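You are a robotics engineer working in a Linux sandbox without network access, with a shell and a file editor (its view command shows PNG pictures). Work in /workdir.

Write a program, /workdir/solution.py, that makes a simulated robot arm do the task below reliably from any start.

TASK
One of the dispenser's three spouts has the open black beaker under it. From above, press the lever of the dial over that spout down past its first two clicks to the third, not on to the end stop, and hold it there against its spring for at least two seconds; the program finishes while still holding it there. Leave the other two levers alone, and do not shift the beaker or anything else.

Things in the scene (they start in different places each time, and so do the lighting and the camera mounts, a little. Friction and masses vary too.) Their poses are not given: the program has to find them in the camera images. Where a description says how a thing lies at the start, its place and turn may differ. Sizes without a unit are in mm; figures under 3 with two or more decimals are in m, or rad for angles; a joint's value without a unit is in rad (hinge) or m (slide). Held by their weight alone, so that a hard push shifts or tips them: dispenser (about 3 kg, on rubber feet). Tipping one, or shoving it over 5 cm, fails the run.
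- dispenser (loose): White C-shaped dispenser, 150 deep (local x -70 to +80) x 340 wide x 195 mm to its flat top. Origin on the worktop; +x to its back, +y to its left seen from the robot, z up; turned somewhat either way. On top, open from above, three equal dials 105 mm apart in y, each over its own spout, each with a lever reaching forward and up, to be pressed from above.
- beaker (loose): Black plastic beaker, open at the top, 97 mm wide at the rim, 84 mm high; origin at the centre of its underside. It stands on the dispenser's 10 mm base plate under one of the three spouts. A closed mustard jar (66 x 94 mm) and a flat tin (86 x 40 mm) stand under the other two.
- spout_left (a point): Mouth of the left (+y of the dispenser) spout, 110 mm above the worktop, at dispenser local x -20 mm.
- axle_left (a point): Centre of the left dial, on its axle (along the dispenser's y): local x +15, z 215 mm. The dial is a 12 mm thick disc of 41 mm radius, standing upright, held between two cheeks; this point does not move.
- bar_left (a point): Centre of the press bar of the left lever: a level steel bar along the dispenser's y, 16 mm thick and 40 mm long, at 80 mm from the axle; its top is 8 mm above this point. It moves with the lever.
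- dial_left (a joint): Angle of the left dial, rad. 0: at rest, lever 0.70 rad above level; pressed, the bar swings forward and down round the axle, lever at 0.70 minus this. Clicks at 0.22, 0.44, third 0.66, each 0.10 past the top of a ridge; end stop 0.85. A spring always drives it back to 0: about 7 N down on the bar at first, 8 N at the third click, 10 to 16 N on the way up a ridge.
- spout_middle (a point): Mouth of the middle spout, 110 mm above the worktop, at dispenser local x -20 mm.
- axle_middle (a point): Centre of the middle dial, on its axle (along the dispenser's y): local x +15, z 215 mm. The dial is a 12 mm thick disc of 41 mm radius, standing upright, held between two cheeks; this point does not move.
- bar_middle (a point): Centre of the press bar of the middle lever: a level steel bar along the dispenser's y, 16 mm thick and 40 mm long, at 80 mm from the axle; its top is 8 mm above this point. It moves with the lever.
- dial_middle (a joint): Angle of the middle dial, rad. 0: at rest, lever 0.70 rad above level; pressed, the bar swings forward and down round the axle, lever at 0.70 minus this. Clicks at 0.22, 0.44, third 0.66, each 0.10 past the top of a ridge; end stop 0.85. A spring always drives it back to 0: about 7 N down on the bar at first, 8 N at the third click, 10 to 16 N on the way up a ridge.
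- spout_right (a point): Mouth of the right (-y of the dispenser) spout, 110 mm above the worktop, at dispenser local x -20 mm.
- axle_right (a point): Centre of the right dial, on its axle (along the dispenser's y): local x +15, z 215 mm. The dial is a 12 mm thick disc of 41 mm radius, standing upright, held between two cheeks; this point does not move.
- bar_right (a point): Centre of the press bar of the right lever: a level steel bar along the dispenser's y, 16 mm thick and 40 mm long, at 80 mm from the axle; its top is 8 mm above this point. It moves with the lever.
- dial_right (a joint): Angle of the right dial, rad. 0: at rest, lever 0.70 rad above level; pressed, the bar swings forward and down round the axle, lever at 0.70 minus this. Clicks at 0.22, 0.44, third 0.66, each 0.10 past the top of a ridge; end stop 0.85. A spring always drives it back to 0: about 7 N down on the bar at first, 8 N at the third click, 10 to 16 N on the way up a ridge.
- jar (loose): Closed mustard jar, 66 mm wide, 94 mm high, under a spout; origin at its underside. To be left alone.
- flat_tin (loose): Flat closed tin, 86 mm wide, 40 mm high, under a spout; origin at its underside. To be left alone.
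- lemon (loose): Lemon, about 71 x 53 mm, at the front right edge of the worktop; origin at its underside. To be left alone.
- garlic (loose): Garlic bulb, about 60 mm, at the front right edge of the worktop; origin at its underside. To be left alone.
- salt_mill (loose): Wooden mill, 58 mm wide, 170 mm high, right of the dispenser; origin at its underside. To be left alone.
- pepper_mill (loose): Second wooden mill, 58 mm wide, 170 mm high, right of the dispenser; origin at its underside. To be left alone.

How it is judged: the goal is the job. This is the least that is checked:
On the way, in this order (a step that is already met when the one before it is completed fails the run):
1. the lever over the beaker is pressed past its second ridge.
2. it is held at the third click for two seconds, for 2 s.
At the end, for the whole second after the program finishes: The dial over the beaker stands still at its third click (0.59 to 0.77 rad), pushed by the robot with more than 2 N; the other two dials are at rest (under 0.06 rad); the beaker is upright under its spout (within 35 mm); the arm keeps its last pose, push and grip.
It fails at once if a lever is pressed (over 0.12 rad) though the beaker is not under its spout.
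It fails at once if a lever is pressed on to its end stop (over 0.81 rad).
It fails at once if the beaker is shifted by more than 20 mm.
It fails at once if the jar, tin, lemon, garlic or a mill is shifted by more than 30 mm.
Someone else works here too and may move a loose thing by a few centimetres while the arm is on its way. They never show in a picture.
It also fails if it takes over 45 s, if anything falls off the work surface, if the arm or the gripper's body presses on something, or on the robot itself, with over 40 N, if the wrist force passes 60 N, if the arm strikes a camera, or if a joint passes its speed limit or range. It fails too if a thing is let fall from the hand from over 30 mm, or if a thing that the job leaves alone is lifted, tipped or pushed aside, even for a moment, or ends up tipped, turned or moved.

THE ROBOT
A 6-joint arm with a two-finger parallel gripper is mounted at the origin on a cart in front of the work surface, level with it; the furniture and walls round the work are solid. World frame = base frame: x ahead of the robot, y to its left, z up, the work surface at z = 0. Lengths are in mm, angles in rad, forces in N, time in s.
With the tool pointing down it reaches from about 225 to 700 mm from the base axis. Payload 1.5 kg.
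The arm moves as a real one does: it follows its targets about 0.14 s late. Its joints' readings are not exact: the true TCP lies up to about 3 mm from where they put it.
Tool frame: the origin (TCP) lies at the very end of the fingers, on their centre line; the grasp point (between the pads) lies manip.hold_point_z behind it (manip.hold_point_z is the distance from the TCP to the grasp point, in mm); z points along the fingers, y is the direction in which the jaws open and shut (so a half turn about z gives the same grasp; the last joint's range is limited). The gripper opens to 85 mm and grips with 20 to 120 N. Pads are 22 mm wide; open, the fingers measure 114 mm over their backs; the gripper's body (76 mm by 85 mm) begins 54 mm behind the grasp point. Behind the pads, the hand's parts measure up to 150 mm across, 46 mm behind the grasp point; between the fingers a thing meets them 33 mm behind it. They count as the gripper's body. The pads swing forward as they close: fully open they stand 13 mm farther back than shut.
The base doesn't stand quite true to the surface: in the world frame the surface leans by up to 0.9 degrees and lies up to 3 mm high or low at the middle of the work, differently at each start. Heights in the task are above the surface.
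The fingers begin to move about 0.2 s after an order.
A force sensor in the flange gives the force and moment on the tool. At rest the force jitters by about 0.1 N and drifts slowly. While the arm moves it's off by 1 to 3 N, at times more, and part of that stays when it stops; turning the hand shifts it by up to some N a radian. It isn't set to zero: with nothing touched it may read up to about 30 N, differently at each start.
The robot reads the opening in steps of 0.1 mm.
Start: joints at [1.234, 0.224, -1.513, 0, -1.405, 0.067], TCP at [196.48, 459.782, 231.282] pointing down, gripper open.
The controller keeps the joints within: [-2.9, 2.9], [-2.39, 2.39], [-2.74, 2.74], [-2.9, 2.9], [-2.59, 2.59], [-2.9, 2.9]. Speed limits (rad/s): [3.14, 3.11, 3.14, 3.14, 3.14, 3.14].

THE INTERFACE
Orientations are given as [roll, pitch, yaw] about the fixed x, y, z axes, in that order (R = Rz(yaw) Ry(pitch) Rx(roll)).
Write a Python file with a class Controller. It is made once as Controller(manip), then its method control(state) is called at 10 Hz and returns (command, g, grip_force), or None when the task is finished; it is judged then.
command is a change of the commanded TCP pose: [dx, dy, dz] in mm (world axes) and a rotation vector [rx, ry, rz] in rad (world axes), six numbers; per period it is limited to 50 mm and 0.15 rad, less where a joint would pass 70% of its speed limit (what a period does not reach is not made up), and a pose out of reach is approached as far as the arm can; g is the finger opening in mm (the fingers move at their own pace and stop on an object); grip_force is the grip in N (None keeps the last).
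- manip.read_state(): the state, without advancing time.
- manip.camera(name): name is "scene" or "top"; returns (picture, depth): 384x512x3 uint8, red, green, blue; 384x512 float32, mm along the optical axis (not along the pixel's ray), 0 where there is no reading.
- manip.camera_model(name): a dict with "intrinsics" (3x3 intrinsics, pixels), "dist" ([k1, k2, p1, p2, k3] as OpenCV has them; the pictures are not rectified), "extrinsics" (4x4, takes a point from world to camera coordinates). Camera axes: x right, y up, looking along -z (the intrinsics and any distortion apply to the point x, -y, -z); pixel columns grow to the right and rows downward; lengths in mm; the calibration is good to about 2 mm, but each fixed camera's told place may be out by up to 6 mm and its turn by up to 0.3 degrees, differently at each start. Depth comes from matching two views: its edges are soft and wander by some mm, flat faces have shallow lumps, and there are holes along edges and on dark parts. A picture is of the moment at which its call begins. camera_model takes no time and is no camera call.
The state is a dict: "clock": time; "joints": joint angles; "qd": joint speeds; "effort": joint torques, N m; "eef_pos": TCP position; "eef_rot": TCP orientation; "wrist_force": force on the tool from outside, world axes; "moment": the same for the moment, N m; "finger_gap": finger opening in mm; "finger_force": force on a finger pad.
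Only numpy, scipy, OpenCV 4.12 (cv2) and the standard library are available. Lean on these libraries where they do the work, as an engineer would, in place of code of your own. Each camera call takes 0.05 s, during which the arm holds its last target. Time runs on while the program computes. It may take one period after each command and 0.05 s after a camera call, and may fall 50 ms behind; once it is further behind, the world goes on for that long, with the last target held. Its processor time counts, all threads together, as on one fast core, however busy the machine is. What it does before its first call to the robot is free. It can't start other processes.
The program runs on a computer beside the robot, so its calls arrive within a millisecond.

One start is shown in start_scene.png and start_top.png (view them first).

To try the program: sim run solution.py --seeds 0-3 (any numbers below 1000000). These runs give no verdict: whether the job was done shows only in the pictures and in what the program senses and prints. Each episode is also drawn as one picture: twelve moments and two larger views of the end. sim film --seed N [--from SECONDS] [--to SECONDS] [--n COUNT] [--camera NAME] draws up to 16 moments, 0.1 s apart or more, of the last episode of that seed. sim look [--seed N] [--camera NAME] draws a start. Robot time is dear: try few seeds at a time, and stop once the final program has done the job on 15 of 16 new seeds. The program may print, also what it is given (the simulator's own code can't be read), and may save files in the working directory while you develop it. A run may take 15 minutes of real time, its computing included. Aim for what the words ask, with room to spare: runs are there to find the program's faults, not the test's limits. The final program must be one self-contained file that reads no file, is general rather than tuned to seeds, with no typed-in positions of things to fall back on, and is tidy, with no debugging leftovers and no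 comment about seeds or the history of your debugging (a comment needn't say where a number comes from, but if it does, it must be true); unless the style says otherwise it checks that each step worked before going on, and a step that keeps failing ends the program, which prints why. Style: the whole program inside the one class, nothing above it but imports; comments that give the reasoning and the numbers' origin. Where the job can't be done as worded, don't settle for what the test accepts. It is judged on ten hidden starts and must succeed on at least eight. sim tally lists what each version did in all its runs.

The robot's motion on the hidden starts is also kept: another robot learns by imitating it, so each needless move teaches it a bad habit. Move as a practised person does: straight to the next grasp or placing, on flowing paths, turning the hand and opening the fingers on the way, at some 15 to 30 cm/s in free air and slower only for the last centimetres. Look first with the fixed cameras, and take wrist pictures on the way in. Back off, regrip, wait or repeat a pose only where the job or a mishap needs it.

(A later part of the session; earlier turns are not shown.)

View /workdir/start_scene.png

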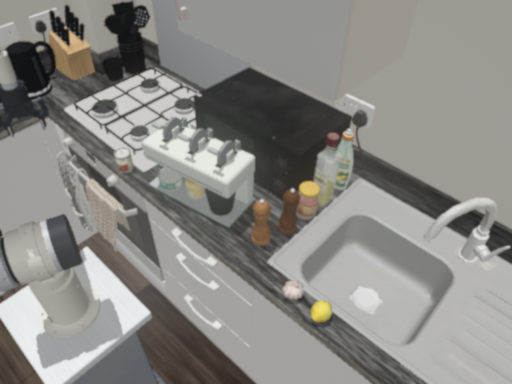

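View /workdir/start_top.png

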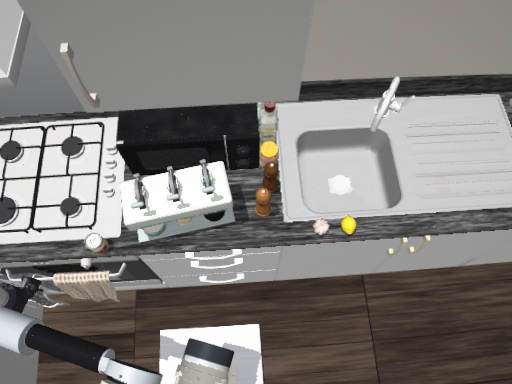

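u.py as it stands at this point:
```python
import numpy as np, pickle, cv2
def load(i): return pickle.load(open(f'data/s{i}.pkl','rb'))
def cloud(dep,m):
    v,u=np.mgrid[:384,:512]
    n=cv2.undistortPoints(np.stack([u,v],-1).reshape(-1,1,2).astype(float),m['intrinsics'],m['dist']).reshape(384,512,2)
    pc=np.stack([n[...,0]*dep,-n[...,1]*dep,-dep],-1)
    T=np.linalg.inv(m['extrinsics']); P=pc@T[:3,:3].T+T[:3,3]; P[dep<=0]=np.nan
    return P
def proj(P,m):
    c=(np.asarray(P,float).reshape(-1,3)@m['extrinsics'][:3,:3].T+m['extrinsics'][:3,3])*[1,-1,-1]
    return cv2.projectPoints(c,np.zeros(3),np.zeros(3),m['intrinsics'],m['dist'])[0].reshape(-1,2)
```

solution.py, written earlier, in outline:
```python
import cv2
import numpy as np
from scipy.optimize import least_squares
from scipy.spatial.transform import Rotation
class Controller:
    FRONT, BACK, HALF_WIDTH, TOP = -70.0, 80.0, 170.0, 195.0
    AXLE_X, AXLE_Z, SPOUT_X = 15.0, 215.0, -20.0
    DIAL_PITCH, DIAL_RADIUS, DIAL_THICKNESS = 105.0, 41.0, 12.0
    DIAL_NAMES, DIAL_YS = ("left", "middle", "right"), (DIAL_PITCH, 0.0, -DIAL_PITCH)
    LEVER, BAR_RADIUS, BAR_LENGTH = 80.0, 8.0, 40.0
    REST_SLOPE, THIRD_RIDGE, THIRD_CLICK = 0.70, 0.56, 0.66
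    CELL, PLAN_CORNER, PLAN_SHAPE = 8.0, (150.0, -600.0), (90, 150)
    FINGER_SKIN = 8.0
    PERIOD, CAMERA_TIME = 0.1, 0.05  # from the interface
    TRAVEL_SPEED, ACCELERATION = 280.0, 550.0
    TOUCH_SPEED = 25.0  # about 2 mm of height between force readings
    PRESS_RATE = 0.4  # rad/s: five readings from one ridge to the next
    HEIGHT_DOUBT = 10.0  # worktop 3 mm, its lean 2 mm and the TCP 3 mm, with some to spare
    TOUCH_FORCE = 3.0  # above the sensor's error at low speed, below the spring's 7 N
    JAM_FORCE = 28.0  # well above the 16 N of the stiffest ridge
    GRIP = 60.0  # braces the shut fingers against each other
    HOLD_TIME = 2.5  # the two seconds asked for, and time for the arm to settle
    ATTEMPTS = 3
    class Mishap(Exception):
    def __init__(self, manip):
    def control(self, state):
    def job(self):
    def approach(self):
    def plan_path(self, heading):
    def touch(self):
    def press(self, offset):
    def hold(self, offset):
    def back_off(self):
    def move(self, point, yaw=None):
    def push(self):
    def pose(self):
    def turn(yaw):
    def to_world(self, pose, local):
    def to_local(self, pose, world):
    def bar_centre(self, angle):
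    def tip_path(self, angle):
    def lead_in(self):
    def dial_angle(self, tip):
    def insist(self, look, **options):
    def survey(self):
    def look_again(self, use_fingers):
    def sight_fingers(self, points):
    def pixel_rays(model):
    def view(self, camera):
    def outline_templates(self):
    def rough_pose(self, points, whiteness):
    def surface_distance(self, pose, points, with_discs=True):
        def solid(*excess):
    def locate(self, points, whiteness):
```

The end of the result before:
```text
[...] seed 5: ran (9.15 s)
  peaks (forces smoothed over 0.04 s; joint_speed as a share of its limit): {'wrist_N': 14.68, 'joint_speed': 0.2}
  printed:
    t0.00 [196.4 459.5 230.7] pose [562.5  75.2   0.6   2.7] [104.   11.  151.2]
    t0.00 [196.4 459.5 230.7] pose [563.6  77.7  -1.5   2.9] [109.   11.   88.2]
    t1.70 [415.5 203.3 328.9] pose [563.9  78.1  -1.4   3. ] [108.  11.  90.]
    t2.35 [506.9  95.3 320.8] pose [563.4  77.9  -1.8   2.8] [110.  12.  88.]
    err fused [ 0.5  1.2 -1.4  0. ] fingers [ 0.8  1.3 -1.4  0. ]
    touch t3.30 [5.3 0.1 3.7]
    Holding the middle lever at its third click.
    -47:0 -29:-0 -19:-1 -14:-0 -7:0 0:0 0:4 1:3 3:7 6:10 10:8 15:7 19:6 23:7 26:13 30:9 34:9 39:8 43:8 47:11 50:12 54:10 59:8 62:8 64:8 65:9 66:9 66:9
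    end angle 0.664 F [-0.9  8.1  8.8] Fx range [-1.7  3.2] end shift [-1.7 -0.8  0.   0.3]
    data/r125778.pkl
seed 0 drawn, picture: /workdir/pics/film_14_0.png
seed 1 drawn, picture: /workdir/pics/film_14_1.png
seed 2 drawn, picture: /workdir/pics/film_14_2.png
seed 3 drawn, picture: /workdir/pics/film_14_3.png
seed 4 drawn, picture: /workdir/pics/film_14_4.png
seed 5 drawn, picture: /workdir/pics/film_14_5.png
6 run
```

```bash
cd /workdir; cat > a1.py <<'E'
from u import *
import sys
from solution import Controller as C
np.set_printoptions(precision=1,suppress=True,linewidth=200)
d=pickle.load(open(sys.argv[1],'rb')); R=C.turn(d['pose'][3]); pr=None
for k,(s,t) in enumerate(d['L']):
    v=0 if pr is None else np.linalg.norm(s['eef_pos']-pr['eef_pos'])/(s['clock']-pr['clock']); pr=s
    if k<56 or k%3==0: print('%.2f v%3.0f'%(s['clock'],v),(t-d['pose'][:3])@R,(s['eef_pos']-d['pose'][:3])@R,'F',(s['wrist_force']-d['f0'])@R,'M',s['moment']@R*100,'%.1f %.1f'%(s['finger_gap'],s['finger_force']))
E
python3 a1.py data/r125778.pkl; python3 a1.py data/r123389.pkl | tail -36 | cut -c1-130; python3 - <<'E'
from u import *
import glob
r=[]
for f in sorted(glob.glob('data/r*')):
    d=pickle.load(open(f,'rb')); c=[]
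    for n in ('top','scene'):
        x,y=(proj(d['state'][0]['eef_pos'],d[n+'_m'])[0]-[22,24]).astype(int)
        c.append(cv2.resize((255*(d[n][0][0][y:y+44,x:x+44,::-1]/255)**.7).astype('u1'),None,fx=7,fy=7,interpolation=cv2.INTER_CUBIC))
    r.append(np.vstack(c))
cv2.imwrite('a.png',np.hstack(r))
E
```

View /workdir/a.png

```text
0.00 v  0 [-344.5  396.3  233.9] [-347.5  400.   231.2] F [-4.8  1.8 -0.5] M [-43.8 -11.7  29.2] 85.4 0.0
0.20 v  0 [-338.6  388.6  239.2] [-347.5  400.   231.2] F [-4.8  1.8 -0.5] M [-41.9 -11.5  29.9] 85.4 0.0
0.30 v 32 [-329.5  377.1  246.6] [-345.5  398.8  233.4] F [-5.4  2.4 -0.9] M [-40.6 -10.2  29.6] 85.4 0.0
0.40 v102 [-317.2  361.3  255.9] [-340.   392.8  239.5] F [-5.5  2.1 -0.3] M [-41.5 -13.1  29.7] 73.2 0.0
0.50 v157 [-301.6  341.3  266.5] [-331.1  382.4  247.3] F [-5.5  3.1 -1.7] M [-38.3 -15.7  29.6] 59.1 0.0
0.60 v208 [-285.5  320.7  276.2] [-319.6  367.1  255.5] F [-5.1  2.5 -1.2] M [-40.3 -12.7  28.7] 44.0 0.0
0.70 v254 [-269.1  299.7  285.1] [-305.1  348.9  265.4] F [-3.8  1.5 -0.2] M [-42.7 -16.1  28.8] 28.3 0.0
0.80 v275 [-252.6  278.6  293.1] [-289.2  328.8  275.5] F [-3.6  3.8 -1.5] M [-41.5 -16.4  28.1] 12.2 0.0
0.90 v280 [-235.9  257.3  300.3] [-272.9  308.   284.7] F [-3.2  2.3 -1. ] M [-45.4 -20.1  28.4] 0.2 0.0
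1.00 v280 [-219.1  235.8  306.7] [-257.   286.2  291.9] F [-5.4  3.5  1.6] M [-45.3 -18.4  28.5] 0.0 0.0
1.10 v278 [-202.3  214.2  312.4] [-241.5  263.6  297.2] F [-4.9  1.6  1.7] M [-47.2 -18.5  27.1] 0.0 0.0
1.20 v278 [-185.3  192.5  317.4] [-225.1  242.   303.4] F [-4.3  3.7  0.3] M [-45.9 -25.3  23.6] 0.0 0.0
1.30 v279 [-168.2  170.7  321.6] [-208.3  220.7  309.6] F [-3.   3.9 -0.4] M [-44.8 -26.2  23.2] 0.0 0.0
1.40 v282 [-151.1  148.8  324.9] [-191.6  198.9  316.4] F [-1.8  0.1 -1. ] M [-46.4 -25.3  22.7] 0.0 0.0
1.50 v282 [-133.9  126.8  327.3] [-174.8  177.2  322.8] F [-3.6  1.  -0.1] M [-47.3 -24.3  20.2] 0.0 0.0
1.60 v279 [-116.7  104.8  328.7] [-157.9  155.4  326.7] F [-1.4  3.2 -2. ] M [-49.2 -28.8  18.3] 0.0 0.0
1.70 v278 [-93.7  75.4 329.4] [-140.8  133.6  329.4] F [-3.   2.2 -0.6] M [-48.1 -25.6  16. ] 0.0 0.0
1.85 v237 [-79.7  57.7 328.4] [-119.1  105.5  331.4] F [-1.2  1.9 -1.7] M [-43.  -23.2  14.8] 0.0 0.0
1.95 v269 [-67.5  42.2 326. ] [-102.4   84.4  332.6] F [-2.   0.8  0.5] M [-54.  -29.2  13.4] 0.0 0.0
2.05 v258 [-57.   28.9 322.2] [-86.4  64.2 331.9] F [0.8 0.4 0.7] M [-53.7 -34.7  10.1] 0.0 0.0
2.15 v213 [-48.4  18.  316.9] [-73.5  47.3 329.8] F [-1.2  1.6  1.1] M [-56.9 -31.6  10.1] 0.0 0.0
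2.25 v179 [-41.9   9.8 310.3] [-63.5  32.9 326.5] F [-2.3  0.5  0.2] M [-55.5 -30.7   9.1] 0.0 0.0
2.35 v155 [-37.2   3.4 301.2] [-54.7  21.3 321.3] F [-2.4  0.9  0.1] M [-53.8 -30.1   7.3] 0.0 0.0
2.50 v119 [-35.8   1.1 294.2] [-44.2  10.6 311.6] F [-0.8  0.6  0.6] M [-51.8 -31.5   3.9] 0.0 0.0
2.60 v 90 [-35.3   0.4 290. ] [-38.5   6.  306.2] F [-0.1  0.4  0.2] M [-57.6 -32.7   3.8] 0.0 0.0
2.70 v 75 [-35.2   0.  286.5] [-34.8   2.9 300.5] F [-0.1  0.6  0.3] M [-55.4 -32.6   3.9] 0.0 0.0
2.80 v 68 [-35.1  -0.  284.5] [-34.7   1.3 293.9] F [-0.3  0.5 -0.3] M [-55.4 -33.7   4.3] 0.0 0.0
2.90 v 46 [-36.7   0.  282.6] [-34.8   0.7 289.3] F [-0.1  0.3 -0.5] M [-56.  -34.4   1.9] 0.0 0.0
3.00 v 29 [-38.3   0.  280.7] [-34.9   0.6 286.4] F [ 0.1 -0.4 -0. ] M [-56.3 -35.8   1.4] 0.0 0.0
3.10 v 38 [-40.    0.  278.8] [-35.9   0.4 282.7] F [-0.8  0.8  0. ] M [-54.9 -34.    3.1] 0.0 0.0
3.20 v 43 [-41.6   0.  276.9] [-37.6   0.2 278.7] F [ 0.1 -0.3  0.2] M [-56.4 -37.2   3.9] 0.0 0.0
3.30 v  8 [-41.7   0.1 274.4] [-38.2   0.1 278.2] F [3.2 1.  3.7] M [ -42.4 -104.6    0.4] -0.0 1.9
3.40 v 16 [-43.9   0.1 271.8] [-39.6  -0.2 277.6] F [3.2 1.1 2.6] M [ -37.5 -109.8    0.7] -0.0 1.8
3.50 v 21 [-46.    0.1 269.1] [-40.9  -0.3 275.9] F [2.5 2.6 6.7] M [ -6.7 -88.5  -1.6] -0.0 4.0
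3.60 v 22 [-47.9   0.1 266.3] [-42.3  -0.5 274.2] F [ 1.8  5.1 10.3] M [ 29.8 -76.1  -2. ] -0.0 5.4
3.70 v 37 [-49.8   0.1 263.5] [-44.6  -0.8 271.4] F [1.  7.8 7.9] M [ 80.4 -51.2  -3.3] -0.0 4.0
3.80 v 39 [-51.5   0.1 260.6] [-46.9  -1.1 268.3] F [0.  7.3 7.1] M [ 92.1 -34.8  -2.4] -0.0 3.8
3.90 v 36 [-53.2   0.1 257.7] [-48.9  -1.4 265.3] F [-0.5  7.9  5.7] M [ 80.6 -28.1  -2.4] 0.0 3.3
4.00 v 33 [-54.7   0.1 254.8] [-50.7  -1.5 262.5] F [0.2 7.1 7.2] M [ 71.1 -30.1  -1.2] -0.0 3.7
4.10 v 27 [-56.    0.1 251.7] [-52.   -1.4 260.1] F [-0.1  6.8 12.7] M [ 68.9 -37.2  -2.9] -0.0 6.3
4.20 v 29 [-57.3   0.1 248.7] [-53.4  -1.4 257.6] F [-0.7  6.6  9.3] M [ 69.1 -29.   -1.3] -0.0 4.6
4.30 v 39 [-58.4   0.1 245.6] [-55.2  -1.4 254.1] F [-1.6  7.2  8.5] M [ 77.6 -22.1  -0.3] -0.0 4.0
4.40 v 36 [-59.5   0.1 242.5] [-56.6  -1.3 250.8] F [0.  7.4 8. ] M [ 81.8 -23.8  -3.1] 0.0 3.8
4.50 v 33 [-60.3   0.1 239.3] [-57.8  -1.3 247.6] F [-0.8  8.1  8. ] M [ 85.9 -22.4  -3.7] 0.0 4.0
4.60 v 31 [-61.1   0.1 236.1] [-58.8  -1.3 244.7] F [-0.7  7.6 10.7] M [ 86.4 -18.4  -2.2] 0.0 5.4
4.70 v 26 [-61.7   0.1 233. ] [-59.5  -1.2 242.3] F [-1.4  7.6 11.6] M [86.  -8.7 -1. ] 0.0 5.7
4.80 v 35 [-62.1   0.1 230.6] [-60.5  -1.2 238.9] F [-1.7  8.1  9.7] M [ 92.5 -12.1  -2. ] 0.0 5.4
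4.90 v 36 [-62.3   0.1 229.4] [-61.3  -1.2 235.4] F [-1.4  8.9  8. ] M [ 95.2 -17.9  -0.1] 0.0 4.4
5.00 v 27 [-62.4   0.1 228.6] [-61.8  -1.2 232.7] F [-1.5  8.7  7.7] M [ 99.3 -19.7  -1.5] 0.0 4.1
5.10 v 16 [-62.4   0.1 228.3] [-62.   -1.1 231.1] F [-0.6  8.7  8.1] M [ 89.7 -24.5  -0.5] 0.0 4.1
5.20 v  9 [-62.4   0.1 228.3] [-62.1  -1.1 230.2] F [-1.1  8.2  9. ] M [ 94.5 -17.8  -1.4] 0.0 4.4
5.30 v  5 [-62.4   0.1 228.3] [-62.2  -1.1 229.8] F [-0.8  8.2  8.7] M [ 96.6 -18.7  -1.9] 0.0 4.4
5.40 v  2 [-62.4   0.1 228.3] [-62.2  -1.1 229.6] F [-1.1  8.2  8.6] M [ 96.2 -18.6  -1.8] 0.0 4.5
5.50 v  0 [-62.4   0.1 228.3] [-62.2  -1.1 229.6] F [-0.8  8.3  8.9] M [ 95.6 -17.2  -2.3] 0.0 4.5
5.60 v  0 [-62.4   0.1 228.3] [-62.2  -1.1 229.6] F [-0.9  8.1  8.8] M [ 95.  -18.   -1.4] 0.0 4.5
5.70 v  0 [-62.4   0.1 228.3] [-62.2  -1.1 229.6] F [-0.9  8.1  8.7] M [ 95.4 -18.5  -1.7] 0.0 4.5
5.90 v  0 [-62.4   0.1 228.3] [-62.2  -1.1 229.6] F [-0.8  8.   8.7] M [ 95.6 -18.   -1.6] 0.0 4.5
6.20 v  0 [-62.4   0.1 228.3] [-62.2  -1.1 229.6] F [-1.1  8.1  8.8] M [ 95.4 -17.5  -0.8] 0.0 4.5
6.50 v  0 [-62.4   0.1 228.3] [-62.2  -1.1 229.6] F [-0.8  8.2  8.9] M [ 94.7 -17.7  -2.7] 0.0 4.5
6.80 v  0 [-62.4   0.1 228.3] [-62.2  -1.1 229.6] F [-1.1  8.2  8.8] M [ 96.8 -18.7  -2.3] 0.0 4.5
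7.10 v  0 [-62.4   0.1 228.3] [-62.2  -1.1 229.6] F [-0.7  8.1  8.9] M [ 95.  -17.9  -2.5] 0.0 4.5
7.40 v  0 [-62.4   0.1 228.3] [-62.2  -1.1 229.6] F [-0.9  8.2  9.1] M [ 94.7 -18.4  -1.6] 0.0 4.5
7.70 v  0 [-62.4   0.1 228.3] [-62.2  -1.1 229.6] F [-0.9  8.1  8.8] M [ 95.3 -18.8  -1.9] 0.0 4.5
2.90 v 37 [-36.7  -0.  282.6] [-34.7   0.6 288. ] F [ 0.   0.  -0.2] M [-15.9 -36.1 -10.5] 0.0 0.0
3.00 v 22 [-38.3  -0.  280.7] [-35.    0.5 285.8] F [-0.5 -0.2  0. ] M [-15.1 -34.5 -10.5] 0.0 0.0
3.10 v 33 [-40.   -0.  278.8] [-35.9   0.4 282.6] F [0.4 1.  0. ] M [-17.4 -36.8 -10.3] 0.0 0.0
3.20 v 42 [-41.6  -0.  276.9] [-37.6   0.2 278.8] F [-0.6 -0.  -0.6] M [-15.1 -34.9 -10.6] 0.0 0.0
3.30 v 11 [-43.2  -0.  275. ] [-38.4   0.2 278. ] F [3.3 0.6 2.8] M [  -9.3 -100.   -11. ] -0.0 1.5
3.40 v 15 [-44.6   0.  272.4] [-39.9   0.  277.7] F [2.8 0.6 3.5] M [  -6.5 -101.1  -11. ] -0.0 1.7
3.50 v 25 [-46.7   0.  269.8] [-41.7  -0.2 276.1] F [3.9 2.3 4.3] M [  11.8 -111.1  -12.4] -0.0 2.4
3.60 v 22 [-48.7   0.  267. ] [-43.1  -0.3 274.4] F [3.3 3.1 7.6] M [  34.2 -108.5  -13.6] -0.0 4.2
3.70 v 32 [-50.6   0.  264.3] [-45.1  -0.4 272. ] F [2.5 4.2 6.1] M [ 62.2 -85.  -13.5] -0.0 3.2
3.80 v 39 [-52.4   0.  261.4] [-47.5  -0.6 268.9] F [1.9 5.7 5.8] M [ 93.4 -70.  -14.6] -0.0 2.8
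3.90 v 36 [-54.1   0.  258.5] [-49.6  -0.8 266. ] F [1.7 5.4 4.6] M [ 95.3 -68.6 -13.8] 0.0 2.7
4.00 v 34 [-55.6   0.  255.6] [-51.4  -0.9 263.1] F [0.7 7.6 5.8] M [113.4 -65.2 -14.4] 0.0 3.1
4.10 v 30 [-57.1   0.  252.6] [-53.   -1.1 260.5] F [1.7 7.3 9.1] M [124.3 -64.7 -13.3] 0.0 4.7
4.20 v 25 [-58.4   0.  249.5] [-54.2  -1.2 258.4] F [ 1.8  8.4 10.8] M [146.  -66.1 -13.5] -0.0 5.2
4.30 v 37 [-59.6   0.  246.4] [-55.9  -1.2 255.1] F [1.6 8.2 7.1] M [142.3 -62.3 -12.9] 0.0 3.7
4.40 v 38 [-60.7   0.  243.3] [-57.5  -1.3 251.7] F [0.1 8.  6.6] M [122.1 -53.4 -12.7] -0.0 3.5
4.50 v 35 [-61.6   0.  240.2] [-58.8  -1.4 248.5] F [0.9 6.9 6.5] M [115.5 -53.5 -13.1] -0.0 3.4
4.60 v 32 [-62.4   0.  237. ] [-59.9  -1.4 245.5] F [1.  7.6 7.4] M [120.  -53.2 -12. ] 0.0 3.8
4.70 v 28 [-63.1   0.  233.9] [-60.7  -1.3 242.8] F [-0.   6.5 12.1] M [109.7 -44.5 -11.9] 0.0 6.0
4.80 v 29 [-63.7   0.  230.8] [-61.6  -1.3 240. ] F [-0.3  6.5  9. ] M [108.3 -38.6 -11.3] 0.0 4.8
4.90 v 37 [-63.9   0.  229.3] [-62.5  -1.3 236.4] F [0.5 6.7 9.2] M [113.7 -45.3 -11.4] 0.0 4.6
5.00 v 32 [-64.    0.  228.5] [-63.1  -1.3 233.2] F [0.6 6.7 7.7] M [113.3 -51.  -10.8] 0.0 4.1
5.10 v 21 [-64.1   0.  227.7] [-63.5  -1.3 231.2] F [0.2 6.9 6.9] M [112.7 -55.  -12.1] 0.0 3.8
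5.20 v 11 [-64.1   0.  227.7] [-63.6  -1.3 230.1] F [0.1 6.7 8.1] M [118.5 -50.4 -11.2] 0.0 4.2
5.30 v  7 [-64.1   0.  227.7] [-63.7  -1.3 229.5] F [0.5 7.2 8.4] M [121.8 -49.3 -11.6] 0.0 4.3
5.40 v  3 [-64.1   0.  227.7] [-63.7  -1.3 229.2] F [0.1 7.6 8.4] M [123.2 -46.8 -11.3] 0.0 4.4
5.50 v  0 [-64.1   0.  227.7] [-63.7  -1.3 229.2] F [-0.   7.3  8.4] M [122.1 -46.8 -11.5] 0.0 4.4
5.60 v  0 [-64.1   0.  227.7] [-63.7  -1.3 229.1] F [-0.   7.1  8.5] M [122.4 -46.6 -11.8] 0.0 4.4
5.70 v  0 [-64.1   0.  227.7] [-63.7  -1.3 229.1] F [-0.   7.5  8.6] M [124.1 -45.4 -11.7] 0.0 4.4
5.90 v  0 [-64.1   0.  227.7] [-63.7  -1.3 229.1] F [0.1 7.4 8.7] M [122.3 -45.3 -10.2] 0.0 4.4
6.20 v  0 [-64.1   0.  227.7] [-63.7  -1.3 229.1] F [0.2 7.4 8.7] M [122.1 -46.5 -11.4] 0.0 4.4
6.50 v  0 [-64.1   0.  227.7] [-63.7  -1.3 229.1] F [0.3 7.5 8.6] M [122.2 -45.5 -11.8] 0.0 4.4
6.80 v  0 [-64.1   0.  227.7] [-63.7  -1.3 229.1] F [0.2 7.4 8.8] M [121.7 -45.  -11.9] 0.0 4.4
7.10 v  0 [-64.1   0.  227.7] [-63.7  -1.3 229.1] F [0.1 7.5 8.6] M [122.3 -46.  -11.6] 0.0 4.4
7.40 v  0 [-64.1   0.  227.7] [-63.7  -1.3 229.1] F [0.1 7.3 8.6] M [123.  -45.4 -11. ] 0.0 4.4
7.70 v  0 [-64.1   0.  227.7] [-63.7  -1.3 229.1] F [0.1 7.3 8.7] M [122.5 -45.6 -10.2] 0.0 4.4
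```

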